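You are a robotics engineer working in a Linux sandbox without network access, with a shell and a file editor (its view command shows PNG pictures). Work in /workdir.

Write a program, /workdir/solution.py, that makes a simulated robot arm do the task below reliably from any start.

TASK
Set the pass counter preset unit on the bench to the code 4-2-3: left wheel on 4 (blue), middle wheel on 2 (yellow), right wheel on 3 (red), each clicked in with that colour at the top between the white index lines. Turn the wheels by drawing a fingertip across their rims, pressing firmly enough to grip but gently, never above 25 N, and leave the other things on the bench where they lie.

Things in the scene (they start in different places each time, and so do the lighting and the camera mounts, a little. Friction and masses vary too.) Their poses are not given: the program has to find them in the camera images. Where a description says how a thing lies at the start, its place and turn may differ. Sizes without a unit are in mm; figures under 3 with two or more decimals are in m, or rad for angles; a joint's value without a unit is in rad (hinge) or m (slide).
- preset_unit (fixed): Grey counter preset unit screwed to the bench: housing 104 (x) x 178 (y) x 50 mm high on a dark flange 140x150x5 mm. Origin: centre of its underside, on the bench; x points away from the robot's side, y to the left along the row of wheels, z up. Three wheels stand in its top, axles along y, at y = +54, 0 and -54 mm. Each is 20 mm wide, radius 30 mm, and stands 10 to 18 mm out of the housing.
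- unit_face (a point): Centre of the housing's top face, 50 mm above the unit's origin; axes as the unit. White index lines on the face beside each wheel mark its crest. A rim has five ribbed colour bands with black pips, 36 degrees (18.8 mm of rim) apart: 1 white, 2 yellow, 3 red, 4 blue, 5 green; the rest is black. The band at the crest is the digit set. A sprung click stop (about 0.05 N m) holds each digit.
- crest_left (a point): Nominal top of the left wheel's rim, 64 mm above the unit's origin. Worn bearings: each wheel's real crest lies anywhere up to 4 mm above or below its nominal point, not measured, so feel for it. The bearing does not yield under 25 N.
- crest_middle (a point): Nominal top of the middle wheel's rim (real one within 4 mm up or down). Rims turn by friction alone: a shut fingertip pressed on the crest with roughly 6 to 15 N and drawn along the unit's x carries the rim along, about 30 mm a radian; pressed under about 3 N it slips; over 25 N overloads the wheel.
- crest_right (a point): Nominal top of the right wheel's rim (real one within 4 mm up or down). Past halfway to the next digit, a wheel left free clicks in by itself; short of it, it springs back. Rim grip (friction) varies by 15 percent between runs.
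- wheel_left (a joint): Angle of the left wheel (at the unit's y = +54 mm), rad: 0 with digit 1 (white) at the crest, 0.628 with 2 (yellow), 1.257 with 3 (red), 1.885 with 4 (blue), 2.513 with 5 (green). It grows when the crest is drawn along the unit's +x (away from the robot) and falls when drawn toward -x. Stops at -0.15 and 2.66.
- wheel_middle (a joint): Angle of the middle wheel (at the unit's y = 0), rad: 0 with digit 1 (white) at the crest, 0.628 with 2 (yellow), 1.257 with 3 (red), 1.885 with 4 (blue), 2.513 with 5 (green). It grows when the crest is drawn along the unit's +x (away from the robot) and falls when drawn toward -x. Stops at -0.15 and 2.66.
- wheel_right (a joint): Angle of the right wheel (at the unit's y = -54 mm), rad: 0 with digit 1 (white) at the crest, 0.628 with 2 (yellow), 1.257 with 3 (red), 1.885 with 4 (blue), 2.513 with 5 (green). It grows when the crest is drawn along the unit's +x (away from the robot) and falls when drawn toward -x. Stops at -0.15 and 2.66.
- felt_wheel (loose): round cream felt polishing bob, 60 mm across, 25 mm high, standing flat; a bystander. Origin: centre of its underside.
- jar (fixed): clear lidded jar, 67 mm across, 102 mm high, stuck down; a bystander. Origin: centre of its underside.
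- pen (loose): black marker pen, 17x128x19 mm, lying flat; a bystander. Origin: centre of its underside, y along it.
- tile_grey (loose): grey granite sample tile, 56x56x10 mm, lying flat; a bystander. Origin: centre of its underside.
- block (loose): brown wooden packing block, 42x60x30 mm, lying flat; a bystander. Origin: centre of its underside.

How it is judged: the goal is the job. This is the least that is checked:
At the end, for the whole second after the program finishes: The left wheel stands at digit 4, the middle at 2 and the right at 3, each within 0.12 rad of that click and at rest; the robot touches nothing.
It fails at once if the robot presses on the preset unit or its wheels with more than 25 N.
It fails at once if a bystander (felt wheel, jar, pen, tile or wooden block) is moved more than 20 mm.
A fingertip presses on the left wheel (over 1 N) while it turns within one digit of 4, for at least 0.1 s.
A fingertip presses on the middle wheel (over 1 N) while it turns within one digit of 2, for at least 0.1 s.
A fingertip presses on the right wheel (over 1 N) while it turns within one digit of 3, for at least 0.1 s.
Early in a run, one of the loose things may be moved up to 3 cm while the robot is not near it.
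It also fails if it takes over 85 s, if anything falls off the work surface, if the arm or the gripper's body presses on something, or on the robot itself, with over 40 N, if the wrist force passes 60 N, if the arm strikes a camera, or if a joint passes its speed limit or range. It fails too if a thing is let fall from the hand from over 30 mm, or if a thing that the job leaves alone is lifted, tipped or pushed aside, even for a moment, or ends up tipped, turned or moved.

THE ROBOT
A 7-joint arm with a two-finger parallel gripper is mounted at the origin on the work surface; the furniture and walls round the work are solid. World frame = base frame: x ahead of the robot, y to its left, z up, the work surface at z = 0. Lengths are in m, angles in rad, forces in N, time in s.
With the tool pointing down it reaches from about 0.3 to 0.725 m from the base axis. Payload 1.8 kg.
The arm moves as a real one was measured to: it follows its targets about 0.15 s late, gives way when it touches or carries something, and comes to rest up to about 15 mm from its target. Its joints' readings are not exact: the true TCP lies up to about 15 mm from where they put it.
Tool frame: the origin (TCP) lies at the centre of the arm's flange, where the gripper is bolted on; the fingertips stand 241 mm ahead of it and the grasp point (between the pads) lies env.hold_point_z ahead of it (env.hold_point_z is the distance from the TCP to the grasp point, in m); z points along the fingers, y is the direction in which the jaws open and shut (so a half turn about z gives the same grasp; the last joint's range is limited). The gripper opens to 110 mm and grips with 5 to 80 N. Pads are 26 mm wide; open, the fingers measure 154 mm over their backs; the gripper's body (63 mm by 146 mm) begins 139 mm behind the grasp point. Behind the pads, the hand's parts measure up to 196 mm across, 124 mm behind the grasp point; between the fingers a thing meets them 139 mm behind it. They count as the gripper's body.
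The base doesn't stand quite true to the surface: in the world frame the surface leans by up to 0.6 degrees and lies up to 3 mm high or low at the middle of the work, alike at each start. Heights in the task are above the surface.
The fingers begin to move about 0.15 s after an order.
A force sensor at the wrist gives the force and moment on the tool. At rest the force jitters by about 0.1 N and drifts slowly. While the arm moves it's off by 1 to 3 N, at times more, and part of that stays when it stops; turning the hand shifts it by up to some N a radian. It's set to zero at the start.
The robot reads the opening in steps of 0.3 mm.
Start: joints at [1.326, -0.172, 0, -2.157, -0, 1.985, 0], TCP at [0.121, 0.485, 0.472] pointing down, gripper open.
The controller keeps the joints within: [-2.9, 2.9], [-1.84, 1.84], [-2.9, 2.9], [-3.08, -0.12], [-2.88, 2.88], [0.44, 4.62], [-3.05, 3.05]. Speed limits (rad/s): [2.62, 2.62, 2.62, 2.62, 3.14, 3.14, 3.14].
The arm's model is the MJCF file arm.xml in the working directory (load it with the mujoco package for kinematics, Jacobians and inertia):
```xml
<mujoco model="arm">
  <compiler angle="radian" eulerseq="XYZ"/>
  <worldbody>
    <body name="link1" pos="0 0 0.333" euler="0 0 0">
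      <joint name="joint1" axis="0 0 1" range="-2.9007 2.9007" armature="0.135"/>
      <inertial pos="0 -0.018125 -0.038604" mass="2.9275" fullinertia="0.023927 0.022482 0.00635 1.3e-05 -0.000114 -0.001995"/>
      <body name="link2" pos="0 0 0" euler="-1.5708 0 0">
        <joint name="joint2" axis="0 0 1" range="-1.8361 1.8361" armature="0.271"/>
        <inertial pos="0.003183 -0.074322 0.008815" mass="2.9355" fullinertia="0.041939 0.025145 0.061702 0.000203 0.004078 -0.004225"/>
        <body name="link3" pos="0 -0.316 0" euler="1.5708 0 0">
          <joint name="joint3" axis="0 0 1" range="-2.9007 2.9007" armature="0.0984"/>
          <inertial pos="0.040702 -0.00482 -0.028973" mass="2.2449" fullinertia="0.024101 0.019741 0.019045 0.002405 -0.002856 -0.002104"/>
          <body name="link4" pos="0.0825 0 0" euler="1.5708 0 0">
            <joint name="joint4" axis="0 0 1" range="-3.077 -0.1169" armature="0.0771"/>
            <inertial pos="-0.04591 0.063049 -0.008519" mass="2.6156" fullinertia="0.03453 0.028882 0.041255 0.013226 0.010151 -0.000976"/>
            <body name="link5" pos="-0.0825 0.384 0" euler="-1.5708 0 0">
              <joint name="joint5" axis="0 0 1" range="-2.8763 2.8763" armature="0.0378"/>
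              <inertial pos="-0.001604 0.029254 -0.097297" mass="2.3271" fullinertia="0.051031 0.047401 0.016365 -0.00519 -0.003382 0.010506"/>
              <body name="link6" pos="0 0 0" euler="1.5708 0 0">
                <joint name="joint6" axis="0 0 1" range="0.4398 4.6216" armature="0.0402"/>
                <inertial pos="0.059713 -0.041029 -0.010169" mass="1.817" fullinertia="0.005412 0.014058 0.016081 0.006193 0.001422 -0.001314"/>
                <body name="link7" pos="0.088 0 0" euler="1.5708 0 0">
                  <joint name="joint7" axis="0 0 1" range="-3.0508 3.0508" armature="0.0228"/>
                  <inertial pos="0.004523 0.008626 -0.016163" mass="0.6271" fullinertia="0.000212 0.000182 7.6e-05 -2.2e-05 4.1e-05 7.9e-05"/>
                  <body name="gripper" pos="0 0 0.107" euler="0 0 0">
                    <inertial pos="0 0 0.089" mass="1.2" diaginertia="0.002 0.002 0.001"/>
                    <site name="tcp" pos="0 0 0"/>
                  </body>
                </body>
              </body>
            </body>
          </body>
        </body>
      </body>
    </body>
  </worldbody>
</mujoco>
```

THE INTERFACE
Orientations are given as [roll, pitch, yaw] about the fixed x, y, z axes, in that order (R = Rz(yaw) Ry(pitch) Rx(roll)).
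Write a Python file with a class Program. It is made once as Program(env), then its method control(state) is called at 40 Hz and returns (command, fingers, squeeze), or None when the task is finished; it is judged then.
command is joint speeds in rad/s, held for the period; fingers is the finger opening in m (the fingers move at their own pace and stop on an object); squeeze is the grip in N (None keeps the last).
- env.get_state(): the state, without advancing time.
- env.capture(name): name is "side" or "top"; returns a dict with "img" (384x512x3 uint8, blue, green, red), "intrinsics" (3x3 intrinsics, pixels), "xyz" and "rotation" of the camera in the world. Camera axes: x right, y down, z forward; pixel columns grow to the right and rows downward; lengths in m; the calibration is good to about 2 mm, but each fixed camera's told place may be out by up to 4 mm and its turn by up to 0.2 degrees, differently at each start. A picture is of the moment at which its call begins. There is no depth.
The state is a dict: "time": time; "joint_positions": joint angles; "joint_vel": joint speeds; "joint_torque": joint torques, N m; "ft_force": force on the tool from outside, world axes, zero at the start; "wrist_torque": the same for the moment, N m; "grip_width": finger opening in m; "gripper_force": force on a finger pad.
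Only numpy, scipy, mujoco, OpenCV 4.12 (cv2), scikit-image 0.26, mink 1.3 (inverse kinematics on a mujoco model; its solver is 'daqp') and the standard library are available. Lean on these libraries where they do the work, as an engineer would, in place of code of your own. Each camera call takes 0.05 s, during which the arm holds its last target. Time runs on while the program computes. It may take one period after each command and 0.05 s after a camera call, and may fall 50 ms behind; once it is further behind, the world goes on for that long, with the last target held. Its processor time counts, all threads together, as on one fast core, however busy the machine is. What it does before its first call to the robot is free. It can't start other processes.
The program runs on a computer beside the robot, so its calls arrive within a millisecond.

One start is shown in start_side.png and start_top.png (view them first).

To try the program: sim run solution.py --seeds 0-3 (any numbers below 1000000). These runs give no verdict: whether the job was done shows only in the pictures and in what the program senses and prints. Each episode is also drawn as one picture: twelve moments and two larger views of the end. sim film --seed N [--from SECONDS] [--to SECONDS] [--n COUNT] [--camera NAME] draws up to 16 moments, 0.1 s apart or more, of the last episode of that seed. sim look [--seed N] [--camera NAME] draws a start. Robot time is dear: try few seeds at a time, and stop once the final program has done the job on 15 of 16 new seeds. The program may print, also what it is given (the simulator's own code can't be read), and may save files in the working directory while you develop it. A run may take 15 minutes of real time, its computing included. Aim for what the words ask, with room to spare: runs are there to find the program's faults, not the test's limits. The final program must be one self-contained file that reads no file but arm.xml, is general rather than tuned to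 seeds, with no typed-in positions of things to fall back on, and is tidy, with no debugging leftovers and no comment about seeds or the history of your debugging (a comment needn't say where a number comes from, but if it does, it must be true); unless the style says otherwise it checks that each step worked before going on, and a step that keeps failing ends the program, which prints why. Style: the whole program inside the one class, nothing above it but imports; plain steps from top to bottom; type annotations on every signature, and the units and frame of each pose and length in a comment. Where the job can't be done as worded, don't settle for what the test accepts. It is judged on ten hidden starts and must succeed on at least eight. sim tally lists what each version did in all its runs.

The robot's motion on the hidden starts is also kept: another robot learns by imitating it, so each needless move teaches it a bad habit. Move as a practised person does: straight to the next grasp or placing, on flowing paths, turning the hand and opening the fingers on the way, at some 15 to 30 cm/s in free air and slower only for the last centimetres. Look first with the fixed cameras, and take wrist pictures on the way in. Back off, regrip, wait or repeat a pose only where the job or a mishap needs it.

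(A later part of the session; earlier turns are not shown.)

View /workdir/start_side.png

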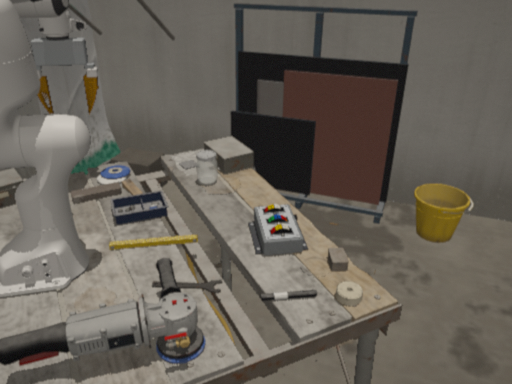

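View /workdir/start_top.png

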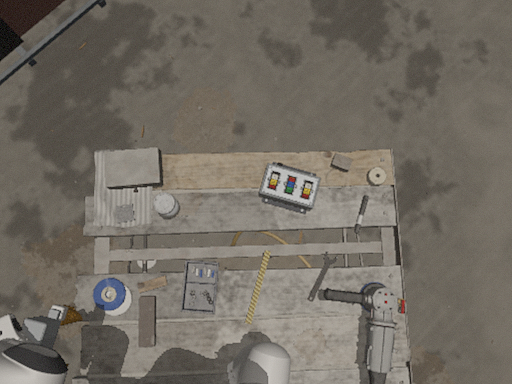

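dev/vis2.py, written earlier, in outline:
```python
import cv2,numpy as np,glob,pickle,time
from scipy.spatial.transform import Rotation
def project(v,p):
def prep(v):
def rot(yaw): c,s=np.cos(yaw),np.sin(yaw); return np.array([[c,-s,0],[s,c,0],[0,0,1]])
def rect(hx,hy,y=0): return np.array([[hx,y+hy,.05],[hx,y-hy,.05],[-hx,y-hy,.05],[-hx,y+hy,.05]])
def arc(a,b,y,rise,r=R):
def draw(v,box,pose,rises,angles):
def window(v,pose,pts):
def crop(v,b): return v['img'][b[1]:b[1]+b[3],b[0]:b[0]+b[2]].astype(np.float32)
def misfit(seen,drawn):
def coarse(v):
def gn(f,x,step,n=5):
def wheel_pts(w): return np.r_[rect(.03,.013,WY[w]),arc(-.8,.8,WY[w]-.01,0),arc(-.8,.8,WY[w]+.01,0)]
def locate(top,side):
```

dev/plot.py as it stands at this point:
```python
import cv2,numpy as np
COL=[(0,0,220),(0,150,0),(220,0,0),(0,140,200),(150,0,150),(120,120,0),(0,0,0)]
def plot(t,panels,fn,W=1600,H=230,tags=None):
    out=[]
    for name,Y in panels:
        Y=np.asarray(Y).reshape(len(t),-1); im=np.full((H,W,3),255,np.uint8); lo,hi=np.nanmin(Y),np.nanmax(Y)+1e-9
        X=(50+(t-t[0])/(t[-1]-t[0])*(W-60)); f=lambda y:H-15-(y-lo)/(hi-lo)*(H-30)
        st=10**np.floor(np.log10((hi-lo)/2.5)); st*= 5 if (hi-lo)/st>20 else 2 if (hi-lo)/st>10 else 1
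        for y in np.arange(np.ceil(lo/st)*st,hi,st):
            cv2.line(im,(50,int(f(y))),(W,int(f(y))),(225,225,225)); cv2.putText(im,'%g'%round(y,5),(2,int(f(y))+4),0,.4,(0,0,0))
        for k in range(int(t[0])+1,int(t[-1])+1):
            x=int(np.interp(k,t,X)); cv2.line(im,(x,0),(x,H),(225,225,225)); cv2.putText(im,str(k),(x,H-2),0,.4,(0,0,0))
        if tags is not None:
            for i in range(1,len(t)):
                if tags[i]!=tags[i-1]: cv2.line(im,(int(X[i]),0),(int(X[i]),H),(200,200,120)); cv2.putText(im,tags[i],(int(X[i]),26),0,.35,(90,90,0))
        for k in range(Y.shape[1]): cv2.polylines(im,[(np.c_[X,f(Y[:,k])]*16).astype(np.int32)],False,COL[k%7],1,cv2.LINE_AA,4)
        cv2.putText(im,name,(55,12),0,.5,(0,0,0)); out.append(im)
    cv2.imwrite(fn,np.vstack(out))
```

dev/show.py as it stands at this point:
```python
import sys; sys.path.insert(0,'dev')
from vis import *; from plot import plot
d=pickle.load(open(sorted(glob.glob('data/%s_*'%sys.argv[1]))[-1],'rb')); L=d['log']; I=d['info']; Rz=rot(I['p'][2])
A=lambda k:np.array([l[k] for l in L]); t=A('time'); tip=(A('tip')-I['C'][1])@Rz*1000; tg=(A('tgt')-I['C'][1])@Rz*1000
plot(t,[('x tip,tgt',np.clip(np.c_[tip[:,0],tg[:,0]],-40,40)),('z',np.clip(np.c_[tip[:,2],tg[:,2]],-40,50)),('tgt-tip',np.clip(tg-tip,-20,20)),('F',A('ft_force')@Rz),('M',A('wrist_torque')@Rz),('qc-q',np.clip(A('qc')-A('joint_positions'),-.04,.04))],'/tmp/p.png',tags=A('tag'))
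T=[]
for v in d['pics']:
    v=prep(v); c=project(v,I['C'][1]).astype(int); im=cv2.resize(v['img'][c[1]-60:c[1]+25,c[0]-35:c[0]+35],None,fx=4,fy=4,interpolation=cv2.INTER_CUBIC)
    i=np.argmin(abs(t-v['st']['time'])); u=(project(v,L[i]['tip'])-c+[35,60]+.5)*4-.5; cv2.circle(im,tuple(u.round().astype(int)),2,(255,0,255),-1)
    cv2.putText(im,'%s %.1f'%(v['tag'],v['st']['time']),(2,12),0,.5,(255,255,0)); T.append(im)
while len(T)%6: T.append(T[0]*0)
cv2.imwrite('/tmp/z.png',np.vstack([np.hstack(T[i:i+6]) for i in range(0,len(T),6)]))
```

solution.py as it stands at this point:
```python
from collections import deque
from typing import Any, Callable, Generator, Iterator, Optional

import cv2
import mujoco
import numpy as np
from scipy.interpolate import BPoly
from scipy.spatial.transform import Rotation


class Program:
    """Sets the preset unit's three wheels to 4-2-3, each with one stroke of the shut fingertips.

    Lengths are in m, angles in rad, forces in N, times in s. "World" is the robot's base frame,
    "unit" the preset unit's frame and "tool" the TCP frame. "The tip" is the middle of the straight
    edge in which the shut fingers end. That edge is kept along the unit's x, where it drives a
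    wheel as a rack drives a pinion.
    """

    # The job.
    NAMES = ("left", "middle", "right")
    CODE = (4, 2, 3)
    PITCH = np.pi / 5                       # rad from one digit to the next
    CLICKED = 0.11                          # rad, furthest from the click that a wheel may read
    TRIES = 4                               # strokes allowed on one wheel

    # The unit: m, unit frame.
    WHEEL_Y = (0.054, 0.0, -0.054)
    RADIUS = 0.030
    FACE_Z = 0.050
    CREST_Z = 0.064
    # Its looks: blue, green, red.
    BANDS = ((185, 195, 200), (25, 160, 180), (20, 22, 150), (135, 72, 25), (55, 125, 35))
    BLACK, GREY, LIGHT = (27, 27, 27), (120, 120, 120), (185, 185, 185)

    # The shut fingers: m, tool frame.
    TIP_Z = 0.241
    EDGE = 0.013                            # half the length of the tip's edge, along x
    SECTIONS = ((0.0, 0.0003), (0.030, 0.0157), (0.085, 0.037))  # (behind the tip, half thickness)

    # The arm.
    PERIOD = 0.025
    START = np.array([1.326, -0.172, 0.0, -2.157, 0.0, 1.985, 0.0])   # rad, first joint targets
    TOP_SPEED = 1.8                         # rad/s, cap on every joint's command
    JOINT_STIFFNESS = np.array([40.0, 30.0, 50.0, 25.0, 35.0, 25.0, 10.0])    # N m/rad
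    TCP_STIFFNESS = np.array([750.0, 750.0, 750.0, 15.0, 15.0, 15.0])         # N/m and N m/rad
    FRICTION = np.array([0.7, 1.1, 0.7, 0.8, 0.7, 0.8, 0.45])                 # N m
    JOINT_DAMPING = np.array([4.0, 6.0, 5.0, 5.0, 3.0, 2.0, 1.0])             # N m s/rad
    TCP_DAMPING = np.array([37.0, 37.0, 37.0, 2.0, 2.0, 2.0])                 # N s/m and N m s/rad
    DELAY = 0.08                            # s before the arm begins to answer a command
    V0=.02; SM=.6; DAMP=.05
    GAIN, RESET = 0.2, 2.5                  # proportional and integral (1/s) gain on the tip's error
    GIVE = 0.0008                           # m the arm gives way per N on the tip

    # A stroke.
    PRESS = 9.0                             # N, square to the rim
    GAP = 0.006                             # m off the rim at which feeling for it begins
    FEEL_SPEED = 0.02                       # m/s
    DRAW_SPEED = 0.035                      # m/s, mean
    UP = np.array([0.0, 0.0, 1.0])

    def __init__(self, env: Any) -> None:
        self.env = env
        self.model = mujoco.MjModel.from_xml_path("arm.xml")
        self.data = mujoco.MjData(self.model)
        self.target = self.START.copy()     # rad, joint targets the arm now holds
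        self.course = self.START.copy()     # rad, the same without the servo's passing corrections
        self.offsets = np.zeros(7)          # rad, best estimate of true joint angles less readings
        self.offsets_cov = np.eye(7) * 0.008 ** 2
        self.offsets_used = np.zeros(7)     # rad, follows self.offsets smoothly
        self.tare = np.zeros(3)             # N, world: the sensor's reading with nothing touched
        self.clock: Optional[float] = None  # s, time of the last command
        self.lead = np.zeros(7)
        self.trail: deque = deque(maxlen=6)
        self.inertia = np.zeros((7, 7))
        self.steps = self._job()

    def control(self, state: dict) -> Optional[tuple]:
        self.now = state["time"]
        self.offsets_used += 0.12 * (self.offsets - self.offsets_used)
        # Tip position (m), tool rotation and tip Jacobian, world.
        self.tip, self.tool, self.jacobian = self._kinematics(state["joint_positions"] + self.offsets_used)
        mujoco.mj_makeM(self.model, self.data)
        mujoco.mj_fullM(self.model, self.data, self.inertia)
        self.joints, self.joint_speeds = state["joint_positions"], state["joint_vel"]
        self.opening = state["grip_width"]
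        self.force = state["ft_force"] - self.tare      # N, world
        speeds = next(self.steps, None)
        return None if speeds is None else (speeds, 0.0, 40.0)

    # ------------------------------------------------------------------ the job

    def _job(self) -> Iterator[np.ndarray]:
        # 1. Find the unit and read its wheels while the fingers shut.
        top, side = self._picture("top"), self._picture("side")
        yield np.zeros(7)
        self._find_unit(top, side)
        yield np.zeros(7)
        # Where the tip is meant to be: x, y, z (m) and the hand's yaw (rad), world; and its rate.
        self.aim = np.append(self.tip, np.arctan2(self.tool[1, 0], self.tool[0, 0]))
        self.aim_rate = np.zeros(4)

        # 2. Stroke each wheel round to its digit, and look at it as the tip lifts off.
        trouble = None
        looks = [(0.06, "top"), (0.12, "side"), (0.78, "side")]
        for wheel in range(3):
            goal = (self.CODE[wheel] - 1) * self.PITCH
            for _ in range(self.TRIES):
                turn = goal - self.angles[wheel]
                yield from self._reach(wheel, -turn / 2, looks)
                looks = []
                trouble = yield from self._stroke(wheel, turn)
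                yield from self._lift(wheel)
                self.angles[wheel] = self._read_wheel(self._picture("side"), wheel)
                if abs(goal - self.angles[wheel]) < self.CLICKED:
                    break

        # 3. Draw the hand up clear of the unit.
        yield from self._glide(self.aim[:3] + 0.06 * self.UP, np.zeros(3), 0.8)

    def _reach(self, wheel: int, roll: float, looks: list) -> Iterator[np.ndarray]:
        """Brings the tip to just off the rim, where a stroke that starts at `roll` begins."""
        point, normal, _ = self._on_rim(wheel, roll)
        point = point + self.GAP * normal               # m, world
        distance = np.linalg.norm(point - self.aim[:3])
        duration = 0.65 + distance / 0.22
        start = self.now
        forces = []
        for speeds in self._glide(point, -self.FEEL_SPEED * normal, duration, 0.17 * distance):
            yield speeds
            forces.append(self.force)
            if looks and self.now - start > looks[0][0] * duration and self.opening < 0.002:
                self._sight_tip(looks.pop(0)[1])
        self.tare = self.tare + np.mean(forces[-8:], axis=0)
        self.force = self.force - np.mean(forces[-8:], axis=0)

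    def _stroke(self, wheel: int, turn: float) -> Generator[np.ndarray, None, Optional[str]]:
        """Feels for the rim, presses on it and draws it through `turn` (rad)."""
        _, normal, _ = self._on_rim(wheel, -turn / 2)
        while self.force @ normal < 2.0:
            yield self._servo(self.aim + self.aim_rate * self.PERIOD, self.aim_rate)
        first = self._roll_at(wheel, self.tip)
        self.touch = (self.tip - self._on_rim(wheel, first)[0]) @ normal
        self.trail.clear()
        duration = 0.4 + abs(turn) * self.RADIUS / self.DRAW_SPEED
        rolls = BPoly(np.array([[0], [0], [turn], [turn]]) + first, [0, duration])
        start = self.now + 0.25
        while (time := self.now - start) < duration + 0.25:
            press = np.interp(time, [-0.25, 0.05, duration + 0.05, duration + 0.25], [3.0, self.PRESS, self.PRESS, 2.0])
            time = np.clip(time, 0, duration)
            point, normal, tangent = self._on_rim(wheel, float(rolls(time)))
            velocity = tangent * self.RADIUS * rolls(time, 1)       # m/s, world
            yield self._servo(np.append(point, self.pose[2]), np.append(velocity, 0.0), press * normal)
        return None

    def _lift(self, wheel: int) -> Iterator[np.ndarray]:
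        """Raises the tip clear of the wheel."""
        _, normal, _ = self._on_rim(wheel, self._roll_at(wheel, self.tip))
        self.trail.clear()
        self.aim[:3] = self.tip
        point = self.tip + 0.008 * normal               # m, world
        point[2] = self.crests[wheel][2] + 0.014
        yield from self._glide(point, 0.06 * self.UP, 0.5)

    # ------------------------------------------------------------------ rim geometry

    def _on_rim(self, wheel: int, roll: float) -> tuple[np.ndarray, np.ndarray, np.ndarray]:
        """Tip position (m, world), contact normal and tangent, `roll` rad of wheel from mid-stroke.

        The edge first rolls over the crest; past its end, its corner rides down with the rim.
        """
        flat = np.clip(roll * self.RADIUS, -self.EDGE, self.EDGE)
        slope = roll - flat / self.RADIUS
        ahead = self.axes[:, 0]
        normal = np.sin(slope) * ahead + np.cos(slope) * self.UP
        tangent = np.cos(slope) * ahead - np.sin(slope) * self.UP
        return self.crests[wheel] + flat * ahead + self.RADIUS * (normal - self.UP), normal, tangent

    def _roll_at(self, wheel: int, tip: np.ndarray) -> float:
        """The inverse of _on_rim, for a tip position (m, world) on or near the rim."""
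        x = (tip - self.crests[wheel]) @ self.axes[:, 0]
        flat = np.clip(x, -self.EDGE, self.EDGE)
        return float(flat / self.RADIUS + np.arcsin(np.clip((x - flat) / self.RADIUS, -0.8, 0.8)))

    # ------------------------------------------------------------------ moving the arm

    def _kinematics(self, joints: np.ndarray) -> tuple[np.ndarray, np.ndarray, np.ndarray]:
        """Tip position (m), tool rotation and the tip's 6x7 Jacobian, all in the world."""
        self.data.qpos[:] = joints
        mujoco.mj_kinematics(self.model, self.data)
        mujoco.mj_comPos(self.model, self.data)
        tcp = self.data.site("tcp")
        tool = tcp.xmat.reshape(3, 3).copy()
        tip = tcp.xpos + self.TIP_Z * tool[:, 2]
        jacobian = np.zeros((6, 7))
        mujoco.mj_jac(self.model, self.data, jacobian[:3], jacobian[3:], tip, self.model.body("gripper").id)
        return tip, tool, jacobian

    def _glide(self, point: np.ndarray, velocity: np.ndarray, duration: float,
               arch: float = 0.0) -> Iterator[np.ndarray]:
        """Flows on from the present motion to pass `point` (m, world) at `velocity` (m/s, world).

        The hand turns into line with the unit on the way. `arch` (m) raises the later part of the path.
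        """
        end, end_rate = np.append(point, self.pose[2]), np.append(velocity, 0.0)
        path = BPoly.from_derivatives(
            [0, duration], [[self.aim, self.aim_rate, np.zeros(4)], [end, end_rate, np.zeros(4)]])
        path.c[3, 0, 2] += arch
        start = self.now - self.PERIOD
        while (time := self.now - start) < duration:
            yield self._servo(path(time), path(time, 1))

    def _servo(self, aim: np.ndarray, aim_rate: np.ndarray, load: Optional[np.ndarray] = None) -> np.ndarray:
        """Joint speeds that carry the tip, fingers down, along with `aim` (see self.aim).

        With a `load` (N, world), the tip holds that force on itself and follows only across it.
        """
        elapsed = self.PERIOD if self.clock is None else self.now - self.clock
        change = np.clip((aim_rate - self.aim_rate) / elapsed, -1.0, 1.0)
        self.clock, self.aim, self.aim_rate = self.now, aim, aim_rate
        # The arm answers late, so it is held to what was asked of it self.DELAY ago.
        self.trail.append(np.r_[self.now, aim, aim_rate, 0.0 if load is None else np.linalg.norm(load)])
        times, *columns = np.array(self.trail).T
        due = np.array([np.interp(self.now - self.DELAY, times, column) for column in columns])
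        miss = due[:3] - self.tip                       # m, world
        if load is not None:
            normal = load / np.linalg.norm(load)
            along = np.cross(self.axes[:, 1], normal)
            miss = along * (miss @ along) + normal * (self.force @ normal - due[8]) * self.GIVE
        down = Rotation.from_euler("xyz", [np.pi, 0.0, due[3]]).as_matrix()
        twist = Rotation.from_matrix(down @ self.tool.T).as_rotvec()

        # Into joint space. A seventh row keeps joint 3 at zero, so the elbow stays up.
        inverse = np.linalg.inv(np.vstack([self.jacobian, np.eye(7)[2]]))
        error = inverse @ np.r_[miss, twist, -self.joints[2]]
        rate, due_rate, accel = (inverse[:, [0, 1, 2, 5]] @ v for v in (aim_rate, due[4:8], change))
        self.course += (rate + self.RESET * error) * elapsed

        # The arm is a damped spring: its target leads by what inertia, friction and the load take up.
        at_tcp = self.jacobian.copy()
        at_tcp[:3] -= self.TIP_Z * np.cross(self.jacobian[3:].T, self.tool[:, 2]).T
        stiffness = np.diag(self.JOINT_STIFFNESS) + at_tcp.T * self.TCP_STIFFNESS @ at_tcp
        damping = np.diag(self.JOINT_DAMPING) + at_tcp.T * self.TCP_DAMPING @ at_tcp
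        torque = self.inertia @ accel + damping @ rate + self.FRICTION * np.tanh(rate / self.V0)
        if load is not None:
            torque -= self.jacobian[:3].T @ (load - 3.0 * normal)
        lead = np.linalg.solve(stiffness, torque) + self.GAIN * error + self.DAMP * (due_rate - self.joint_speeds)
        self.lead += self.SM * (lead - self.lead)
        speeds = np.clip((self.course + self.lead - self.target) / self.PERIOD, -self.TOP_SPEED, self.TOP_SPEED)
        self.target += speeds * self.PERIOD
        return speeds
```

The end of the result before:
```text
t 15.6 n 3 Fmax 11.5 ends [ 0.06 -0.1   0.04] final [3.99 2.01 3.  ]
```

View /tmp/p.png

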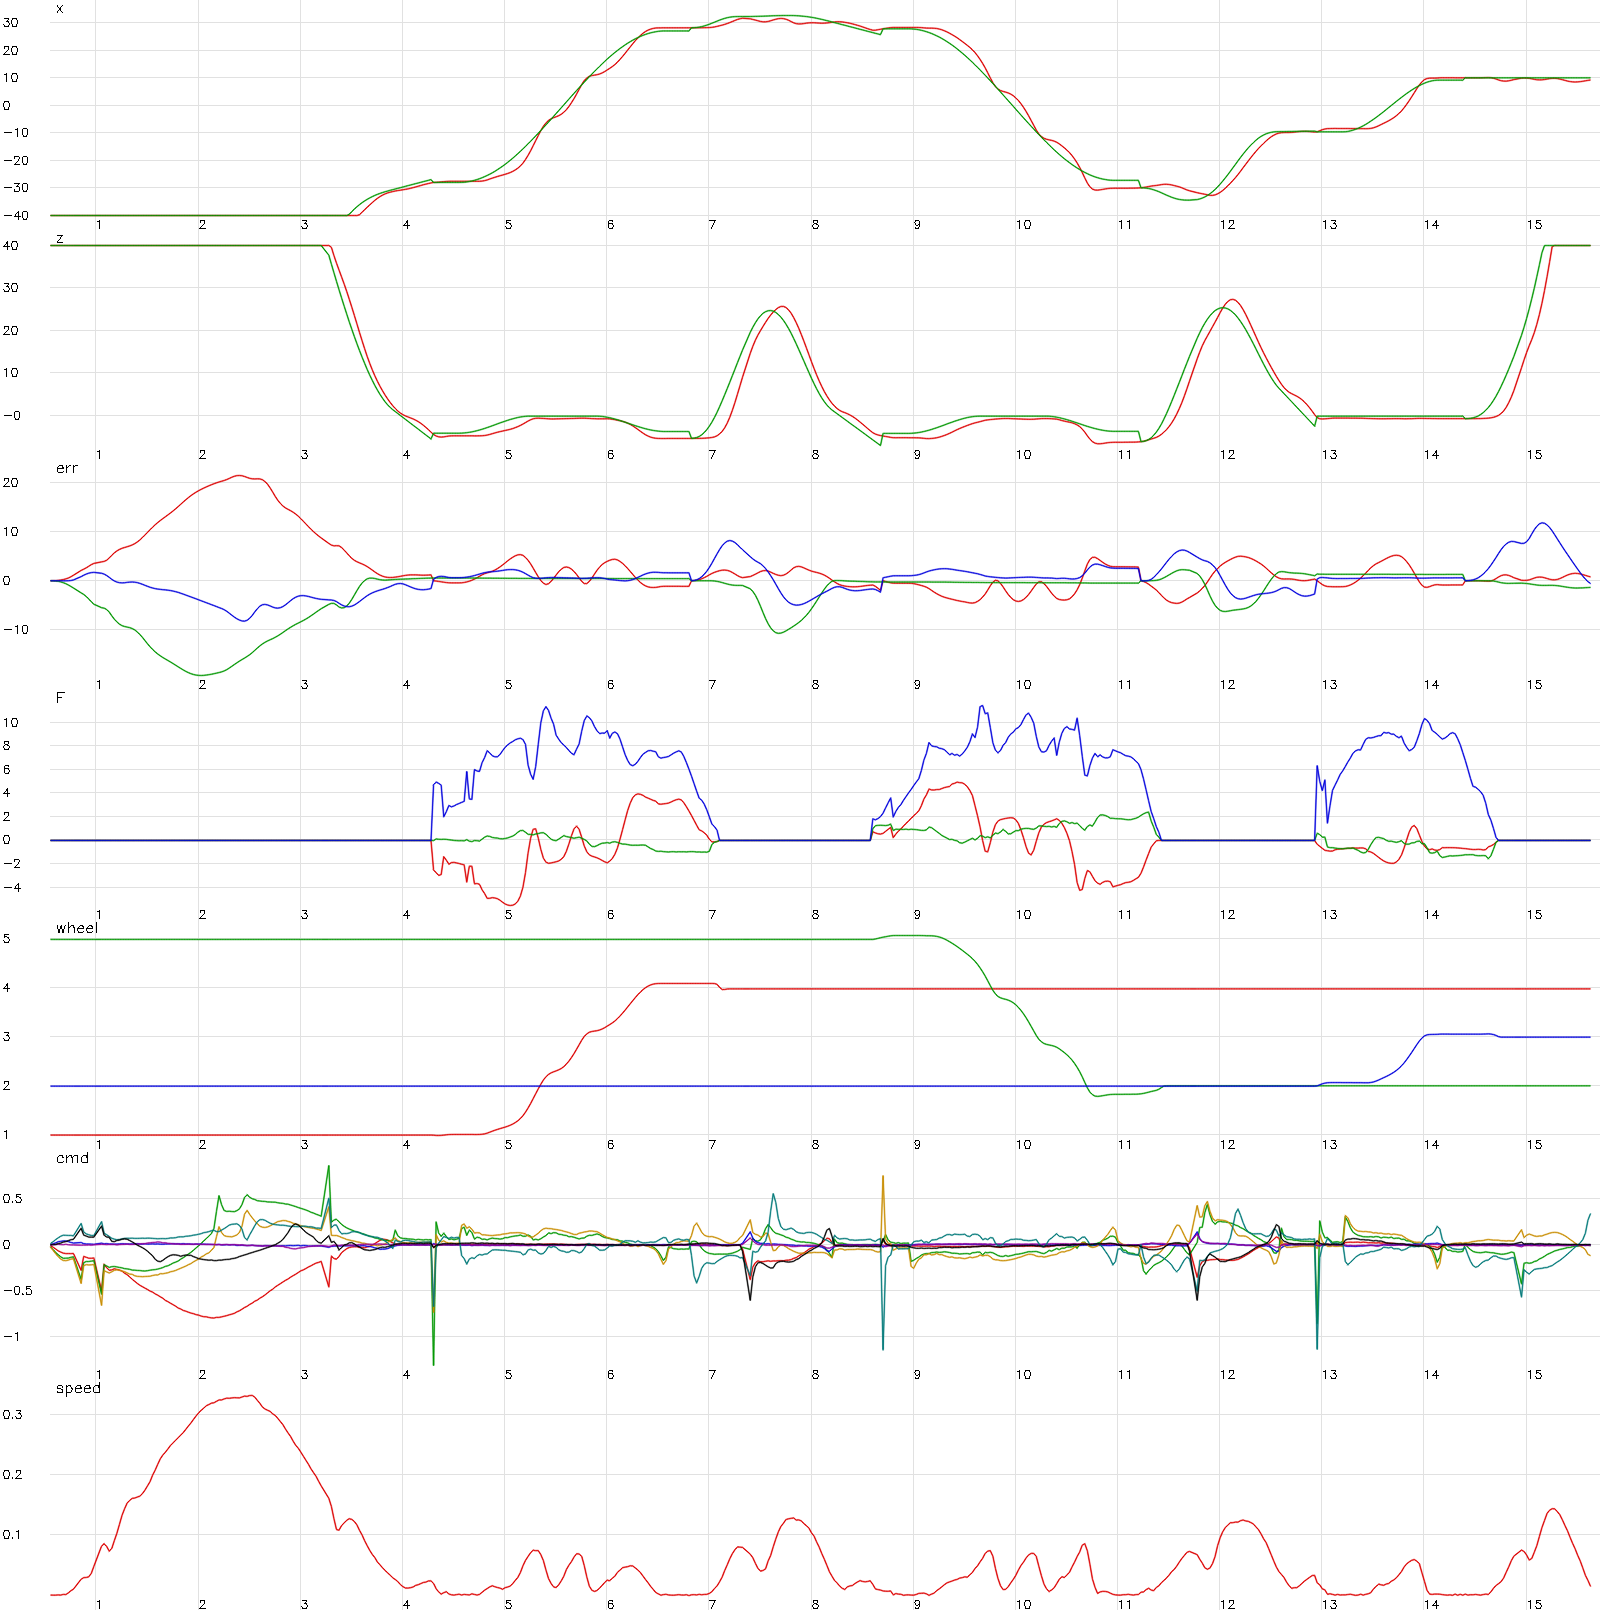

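```bash
cd /workdir; python - <<'E'
s=open('solution.py').read()
s=s.replace("torque = self.inertia @ accel + damping @ rate + self.FRICTION * np.tanh(rate / self.V0)","""self.drag += (np.sign(rate) - self.drag) * np.minimum(np.abs(rate) * elapsed / self.V0, 0.5)
        torque = self.inertia @ accel + damping @ rate + self.FRICTION * self.drag""").replace("V0=.02;","V0=.002;").replace("load - 3.0 * normal","load - 2.0 * normal").replace("        self.lead = np.zeros(7)\n","        self.lead = np.zeros(7)\n        self.drag = np.zeros(7)\n")
s+='''
    # ------------------------------------------------------------------ seeing the unit

    def _find_unit(self, top: dict, side: dict) -> None:
        """Fits a drawing of the unit to both pictures: its pose, wheel angles and crest heights."""
        # From above: the pose (x, y in m and yaw in rad, world) and the wheel angles (rad).
        self.pose, self.rises, self.angles = self._search_unit(top), np.zeros(3), np.zeros(3)
        for wheel in range(3):
            box, mask = self._window(top, self._wheel_hull(wheel))
            seen = self._crop(top, box)[mask]
            self.angles[wheel] = min(np.arange(0, 4.1, 0.5) * self.PITCH, key=lambda angle: np.sum(
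                (seen - self._draw_unit(top, box, self.pose, self.rises, np.full(3, angle))[mask]) ** 2))
        face = np.vstack([self._rectangle(0.049, 0.086), self._wheel_hull(0), self._wheel_hull(2)])  # m, unit
        box, mask = self._window(top, face)
        seen = self._standardised(self._crop(top, box)[mask])
        fit, top_misfit = self._fit(
            lambda x: seen - self._standardised(self._draw_unit(top, box, x[:3], self.rises, x[3:])[mask]),
            np.r_[self.pose, self.angles], np.array([0.001, 0.001, 0.015, 0.04, 0.04, 0.04]))
        self.pose, self.angles = fit[:3], fit[3:]
        self.axes = Rotation.from_euler("z", self.pose[2]).as_matrix()

        # From the side: the shift (pixels) that makes this camera agree with the top one,
        # and how far each crest stands above its nominal point (m).
        box, mask = self._window(side, face)
        side["shift"] = self._match(self._crop(side, box + [-8, -8, 16, 16]),
                                    self._draw_unit(side, box, self.pose, self.rises, self.angles),
                                    mask, cv2.TM_CCOEFF_NORMED) - 8
        box, mask = self._window(side, face)
        seen = self._standardised(self._crop(side, box)[mask])
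        fit, side_misfit = self._fit(
            lambda x: seen - self._standardised(
                self._draw_unit({**side, "shift": x[:2]}, box, self.pose, x[2:], self.angles)[mask]),
            np.r_[side["shift"], self.rises], np.array([0.3, 0.3, 0.001, 0.001, 0.001]))
        self.shifts["side"], self.rises = fit[:2], np.clip(fit[2:], -0.004, 0.004)
        crests = np.column_stack([np.zeros(3), self.WHEEL_Y, self.CREST_Z + self.rises])    # m, unit
        self.crests = self._to_world(crests, self.pose)                                     # m, world
        self.misfits = top_misfit, side_misfit

    def _search_unit(self, top: dict) -> np.ndarray:
        """Rough pose (x, y in m, yaw in rad, world) of a light plate with three coloured slots."""
        cell = 0.004
        grid = np.stack(np.meshgrid(np.arange(0.2, 0.85, cell), np.arange(-0.5, 0.5, cell), [0.055],
                                    indexing="ij"), -1)[:, :, 0]                            # m, world
        plan = cv2.remap(top["img"], self._project(top, grid).astype(np.float32), None, cv2.INTER_LINEAR)
        features = np.dstack([plan.min(axis=2), np.ptp(plan, axis=2)])      # whiteness and colourfulness
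        ahead, left = np.mgrid[-12:13, -20:21] * cell
        found = []
        for yaw in np.radians(np.arange(-45, 46, 3)):
            x, y = ahead * np.cos(yaw) + left * np.sin(yaw), left * np.cos(yaw) - ahead * np.sin(yaw)  # m, unit
            pattern = np.full((*x.shape, 2), (130, 15), np.float32)
            pattern[(abs(x) < self.PLATE[0]) & (abs(y) < self.PLATE[1])] = 185, 5
            pattern[(abs(x) < self.SLOT[0]) & (abs(y[..., None] - self.WHEEL_Y).min(-1) < self.SLOT[1])] = 50, 70
            _, score, _, (column, row) = cv2.minMaxLoc(cv2.matchTemplate(features, pattern, cv2.TM_CCOEFF_NORMED))
            found.append((score, *grid[row + 12, column + 20, :2], yaw))
        return np.array(max(found)[1:])

    def _read_wheel(self, view: dict, wheel: int) -> float:
        """The wheel's angle (rad) in a side picture, by hue alone, since the arm shades the unit."""
        box, mask = self._window(view, self._wheel_hull(wheel))
        mask &= self._draw_fingers(self._finger_pixels(view), box) < 0.05
        seen = self._hues(self._crop(view, box)[mask])

        def residual(angle: np.ndarray) -> np.ndarray:
            angles = np.where(np.arange(3) == wheel, angle, self.angles)
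            return seen - self._hues(self._draw_unit(view, box, self.pose, self.rises, angles)[mask])

        rough = min(np.arange(0, 4.1, 0.5) * self.PITCH, key=lambda angle: np.sum(residual(angle) ** 2))
        fit, self.read_misfit = self._fit(residual, np.array([rough]), np.array([0.04]))
        return float(fit[0])

    def _draw_unit(self, view: dict, box: np.ndarray, pose: np.ndarray, rises: np.ndarray,
                   angles: np.ndarray) -> np.ndarray:
        """How the unit's face and wheels would look in the pixel `box` of `view`."""
        eye = Rotation.from_euler("z", -pose[2]).apply(view["xyz"] - [*pose[:2], self.FACE_Z])  # m, unit axes
        facing = np.arctan2(eye[0], eye[2])
        shapes = [(self._rectangle(*self.PLATE), self.LIGHT)]       # corners in m, unit frame; far to near
        shapes += [(self._rectangle(*self.SLOT) + [0, y, 0], self.BLACK) for y in self.WHEEL_Y]
        for y, rise, angle in zip(self.WHEEL_Y, rises, angles):
            out = np.arccos(np.clip(1 - (self.CREST_Z + rise - self.FACE_Z) / self.RADIUS, -1, 1))
            low, high = max(-out, facing - np.pi / 2), min(out, facing + np.pi / 2)
            near = self.BAND_HALF_WIDTH * np.sign(eye[1] - y)
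            shapes.append((self._arc(-out, out, y + near, rise), self.BLACK))
            bands = [(angle - (k + 0.5) * self.PITCH, angle - (k - 0.5) * self.PITCH, colour)
                     for k, colour in enumerate(self.BANDS)]
            for begin, end, colour in [(low, high, self.BLACK)] + bands:
                begin, end = max(begin, low), min(end, high)
                if begin < end:
                    edge = self._arc(begin, end, y + near, rise)
                    shapes.append((np.vstack([edge, edge[::-1] - [0, 2 * near, 0]]), colour))
        return self._paint([(self._project(view, self._to_world(corners, pose)), colour)
                            for corners, colour in shapes], box, self.GREY)

    def _rectangle(self, half_x: float, half_y: float) -> np.ndarray:
        """Corners (m, unit frame) of a rectangle in the middle of the unit's face."""
        return np.array([[1, 1, 1], [1, -1, 1], [-1, -1, 1], [-1, 1, 1]]) * [half_x, half_y, self.FACE_Z]

    def _arc(self, begin: float, end: float, y: float, rise: float) -> np.ndarray:
        """Points (m, unit frame) along a rim at `y`, between two angles (rad) from the crest."""
        slopes = begin + (end - begin) * np.arange(7) / 6
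        return np.column_stack([self.RADIUS * np.sin(slopes), np.full(7, y),
                                self.CREST_Z + rise + self.RADIUS * (np.cos(slopes) - 1)])

    def _wheel_hull(self, wheel: int) -> np.ndarray:
        """Points (m, unit frame) that enclose one wheel and its slot."""
        y = self.WHEEL_Y[wheel]
        return np.vstack([self._rectangle(*self.SLOT) + [0, y, 0]]
                         + [self._arc(-0.8, 0.8, y + side, self.rises[wheel]) for side in (-0.01, 0.01)])

    def _to_world(self, points: np.ndarray, pose: np.ndarray) -> np.ndarray:
        """Points (m) from the frame of a unit at `pose` into the world."""
        cos, sin = np.cos(pose[2]), np.sin(pose[2])
        return points @ [[cos, sin, 0], [-sin, cos, 0], [0, 0, 1]] + [pose[0], pose[1], 0]

    # ------------------------------------------------------------------ seeing the fingers

    def _sight_tip(self, camera: str) -> bool:
        """Finds the orange fingers in a new picture and corrects the joint offsets by them."""
        view = self._picture(camera)
        tip, _, jacobian = self._kinematics(view["joints"] + self.offsets)      # m, world
        centre, corners = self._project(view, tip), self._finger_pixels(view)
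        # From above, only the last of the fingers shows past the hand.
        radius, margin = (11, 10) if camera == "top" else (20, 10)             # pixels
        box = np.r_[centre.astype(int) - radius, 2 * radius + 1, 2 * radius + 1]
        mask = np.hypot(*np.mgrid[-radius:radius + 1, -radius:radius + 1]) <= radius
        colours = self._crop(view, box + [-margin, -margin, 2 * margin, 2 * margin])
        orange = colours[..., 2] - 1.25 * colours[..., 0]
        full = np.median(orange[orange >= 0.5 * max(np.percentile(orange, 98), 0)]) if orange.max() > 20 else np.inf
        orange = np.clip(orange / full, 0, 1)
        drawn = self._draw_fingers(corners, box)
        rough = self._match(orange, drawn, mask, cv2.TM_SQDIFF)
        seen = orange[rough[1]:rough[1] + box[3], rough[0]:rough[0] + box[2]]
        fine, misfit = self._fit(lambda x: (seen - self._draw_fingers(corners + x, box))[mask],
                                 np.zeros(2), np.full(2, 0.3))
        self.sight = rough - margin + fine, misfit
        if misfit > 0.3:
            return False
        # Kalman update; each row is one pixel coordinate's change per rad of each joint.
        rows = (self._project(view, tip + 1e-4 * jacobian[:3].T) - centre).T / 1e-4
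        noise = 0.7 if camera == "top" else 0.5                                 # pixels
        gain = self.offsets_cov @ rows.T @ np.linalg.inv(rows @ self.offsets_cov @ rows.T + noise ** 2 * np.eye(2))
        self.offsets = self.offsets + gain @ (rough - margin + fine)
        self.offsets_cov = self.offsets_cov - gain @ rows @ self.offsets_cov
        return True

    def _finger_pixels(self, view: dict) -> np.ndarray:
        """Where the corners of the shut fingers should lie in `view`."""
        tip, tool, _ = self._kinematics(view["joints"] + self.offsets)          # m, world
        corners = np.array([(x * self.EDGE, y * half, -back)                    # m, tool axes, from the tip
                            for back, half in self.SECTIONS for x in (-1, 1) for y in (-1, 1)])
        return self._project(view, tip + corners @ tool.T)

    def _draw_fingers(self, corners: np.ndarray, box: np.ndarray) -> np.ndarray:
        """The share of each pixel of `box` that fingers with these corner pixels cover."""
        outline = cv2.convexHull(corners.astype(np.float32))[:, 0]
        return self._paint([(outline, (255, 255, 255))], box, (0, 0, 0))[..., 0] / 255

    # ------------------------------------------------------------------ picture tools

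    def _picture(self, camera: str) -> dict:
        """A picture with its calibration and the joint readings (rad) of the same moment."""
        joints = self.env.get_state()["joint_positions"]
        view = self.env.capture(camera)
        return {**view, "img": view["img"].astype(np.float32), "joints": joints, "shift": self.shifts[camera],
                "axes": Rotation.from_euler("xyz", view["rotation"]).as_matrix()}

    def _project(self, view: dict, points: np.ndarray) -> np.ndarray:
        """Pixels (column, row) of points (m, world)."""
        rays = (points - view["xyz"]) @ view["axes"] @ view["intrinsics"].T
        return rays[..., :2] / rays[..., 2:] + view["shift"]

    def _window(self, view: dict, points: np.ndarray) -> tuple[np.ndarray, np.ndarray]:
        """Pixel box (column, row, width, height) round points (m, unit frame), and their hull's mask."""
        pixels = self._project(view, self._to_world(points, self.pose))
        box = np.array(cv2.boundingRect(pixels.astype(np.float32))) + [-2, -2, 4, 4]
        mask = np.zeros((box[3], box[2]), np.uint8)
        cv2.fillConvexPoly(mask, cv2.convexHull(np.round(pixels - box[:2]).astype(np.int32)), 1)
        return box, mask > 0

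    def _crop(self, view: dict, box: np.ndarray) -> np.ndarray:
        """The pixels in `box`, with the picture's border repeated where the box overhangs."""
        return cv2.getRectSubPix(view["img"], box[2:].tolist(), (box[:2] + (box[2:] - 1) / 2).tolist())

    def _paint(self, shapes: list, box: np.ndarray, ground: tuple) -> np.ndarray:
        """Paints (pixel outline, colour) shapes into `box`, to a quarter pixel, with the lens's blur."""
        canvas = np.full((4 * box[3], 4 * box[2], 3), ground, np.uint8)
        for outline, colour in shapes:
            cv2.fillPoly(canvas, [np.round(64 * (outline - box[:2] + 0.375)).astype(np.int32)], colour, shift=4)
        small = cv2.resize(canvas, None, fx=0.25, fy=0.25, interpolation=cv2.INTER_AREA)
        return cv2.GaussianBlur(small.astype(np.float32), (5, 5), 0.7)

    def _match(self, image: np.ndarray, pattern: np.ndarray, mask: np.ndarray, method: int) -> np.ndarray:
        """The pixel (column, row) of `image` at which the corner of `pattern` fits best."""
        _, _, lowest, highest = cv2.minMaxLoc(cv2.matchTemplate(image, pattern, method, mask=mask.astype(np.float32)))
        return np.array(lowest if method == cv2.TM_SQDIFF else highest)

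    def _standardised(self, colours: np.ndarray) -> np.ndarray:
        """Colours freed of the light's overall strength and tint, as one vector."""
        centred = colours - colours.mean(axis=0)
        return centred.ravel() / (centred.std() + 1e-6)

    def _hues(self, colours: np.ndarray) -> np.ndarray:
        """Colours freed of each pixel's own brightness, as one vector."""
        brightness = colours.mean(axis=1, keepdims=True)
        hues = (colours - brightness) / (brightness + 0.4 * brightness.mean())
        return hues.ravel() / (hues.std() + 1e-6)

    def _fit(self, residual: Callable[[np.ndarray], np.ndarray], guess: np.ndarray,
             steps: np.ndarray) -> tuple[np.ndarray, float]:
        """Gauss-Newton with differences wide enough to see past the drawing's grain; also the rms left."""
        for _ in range(5):
            slopes = np.array([residual(guess + step) - residual(guess - step) for step in np.diag(steps)]) / 2
            move = np.clip(np.linalg.lstsq(slopes.T, -residual(guess), rcond=None)[0], -4, 4)
            guess = guess + move * steps
            if np.abs(move).max() < 0.25:
                break
        return guess, float(np.sqrt(np.mean(residual(guess) ** 2)))
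'''
s=s.replace("""    # Its looks""","""    PLATE = (0.044, 0.0815)                 # half sizes in x and y of the light plate on its face
    SLOT = (0.029, 0.013)                   # the same for each wheel's slot
    BAND_HALF_WIDTH = 0.0094
    # Its looks""").replace("        self.lead = np.zeros(7)\n","        self.shifts = {\"top\": np.zeros(2), \"side\": np.zeros(2)}\n        self.lead = np.zeros(7)\n")
open('solution.py','w').write(s)
E
cat > dev/wrap.py <<'E'

import pickle, time as _time
_P=Program
class _Env:
    def __init__(s,e,o): s.e=e; s.o=o; s.hold_point_z=e.hold_point_z
    def get_state(s): return s.e.get_state()
    def capture(s,n):
        st=s.e.get_state(); v=s.e.capture(n); s.o.pics.append(dict(v,st=st,name=n,tag=s.o.tag,offsets=s.o.offsets.copy())); return v
class Program(_P):
    def __init__(s,env):
        s.pics=[]; s.log=[]; s.tag=''; s.ev=[]; super().__init__(_Env(env,s)); np.set_printoptions(precision=2,suppress=True,linewidth=200)
    def say(s,*a): t=' '.join(map(str,a)); s.ev.append(t); print(t)
    def _find_unit(s,*a):
        r=super()._find_unit(*a); s.say('unit',s.pose,'digits',s.angles/s.PITCH+1,'rise',s.rises*1e3); s.a0=s.angles.copy(); return r
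    def _sight_tip(s,c):
        r=super()._sight_tip(c); s.say(' sight',c,r,'t %.2f'%s.now,'offset',s.jacobian[:3]@s.offsets*1e3); return r
    def _read_wheel(s,v,w):
        r=super()._read_wheel(v,w); s.say(' read',w,'t %.2f'%s.now,None if r is None else 'err %.3f'%(r-(s.CODE[w]-1)*s.PITCH)); return r
    def _reach(s,w,*a): s.tag='reach%d'%w; return (yield from super()._reach(w,*a))
    def _stroke(s,w,*a):
        s.tag='stroke%d'%w; r=yield from super()._stroke(w,*a); return r
    def _lift(s,w,*a): s.tag='lift%d'%w; return (yield from super()._lift(w,*a))
    def control(s,st):
        r=super().control(st)
        if hasattr(s,'aim') and hasattr(s,'crests'): s.log.append(dict(st,tip=s.tip,tool=s.tool,aim=s.aim.copy(),F=s.force,tag=s.tag,cmd=np.zeros(7) if r is None else r[0],qc=s.target.copy()))
        if r is None:
            s.tag='end'; s.env.capture('side')
            pickle.dump(dict(log=s.log,pics=s.pics,pose=s.pose,crests=s.crests,rises=s.rises,shifts=s.shifts,a0=s.a0,ev=s.ev),open('data/w_%d.pkl'%_time.time_ns(),'wb'))
        return r
E
cat > dev/show.py <<'E'
import sys; sys.path[:0]=['dev','.']
from vis2 import *; from plot import plot
files=sorted(glob.glob('data/w_*')); k=int(sys.argv[1]) if len(sys.argv)>1 else -1; n=int(sys.argv[2]) if len(sys.argv)>2 else 1
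d=pickle.load(open(files[k],'rb')); L=d['log']; Rz=rot(d['pose'][2]); C=d['crests']; print('\n'.join(d['ev']))
A=lambda k:np.array([l[k] for l in L]); t=A('time'); w=[int(x[-1]) if x[-1:].isdigit() else 0 for x in A('tag')]
tip=(A('tip')-C[w])@Rz*1000; tg=(A('aim')[:,:3]-C[w])@Rz*1000
plot(t,[('x tip,aim',np.c_[tip[:,0],tg[:,0]].clip(-40,40)),('y',np.c_[tip[:,1],tg[:,1]].clip(-10,10)),('z',np.c_[tip[:,2],tg[:,2]].clip(-12,25)),('F',A('F')@Rz),('M/.348',A('wrist_torque')@Rz/-.348),('cmd',A('cmd')),('speed',np.linalg.norm(np.gradient(A('tip'),t,axis=0),axis=1))],'/tmp/p.png',tags=A('tag'))
rows=[]
for f in files[-n:]:
    d=pickle.load(open(f,'rb')); T=[]
    for v in [v for v in d['pics'] if v['name']=='side' and (v['tag'] in('','end') or v['tag'][:4]=='lift')][:7]:
        v=prep(v); c=(project(v,d['crests'][1])+d['shifts']['side']).astype(int); im=cv2.resize(v['img'][c[1]-26:c[1]+18,c[0]-28:c[0]+28],None,fx=4.5,fy=4.5,interpolation=cv2.INTER_CUBIC)
        im=(255*(im/255.)**.7).astype(np.uint8); cv2.putText(im,'%s %.1f'%(v['tag'],v['st']['time']),(2,12),0,.5,(255,255,0)); T.append(im)
    rows.append(np.hstack(T+[T[0]*0]*(7-len(T))))
cv2.imwrite('/tmp/z.png',np.vstack(rows))
E
python dev/tune.py; cat solution.py dev/wrap.py > dev/run_w.py; sim run dev/run_w.py --seeds 3; python dev/show.py >/dev/null
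```

View /tmp/p.png

View /tmp/z.png

```text
t 15.5 n 3 Fmax 11.5 ends [ 0.06 -0.04  0.03] final [3.99 1.99 3.  ]
seed 3: ran (22.97 s, 0.19 s of it while the program computed)
  peaks (forces smoothed over 0.04 s; joint_speed as a share of its limit): {'wrist_N': 19.28, 'joint_speed': 0.33}
  printed:
    unit [ 0.59 -0.01  0.07] digits [0.99 4.36 1.41] rise [-4.    0.81 -3.66]
     sight top True t 0.64 offset [-7.75 -3.24 -4.92]
     sight side True t 0.79 offset [-6.93 -3.31 -5.33]
     sight side True t 3.14 offset [-5.48  4.83 -4.53]
     read 0 t 7.39 err -0.628
     read 0 t 10.44 err 0.006
     read 1 t 14.42 err -0.389
     read 1 t 17.27 err -0.006
     read 2 t 20.82 err -0.002
seed 3 drawn, picture: /workdir/pics/film_41_3.png
1 run
```

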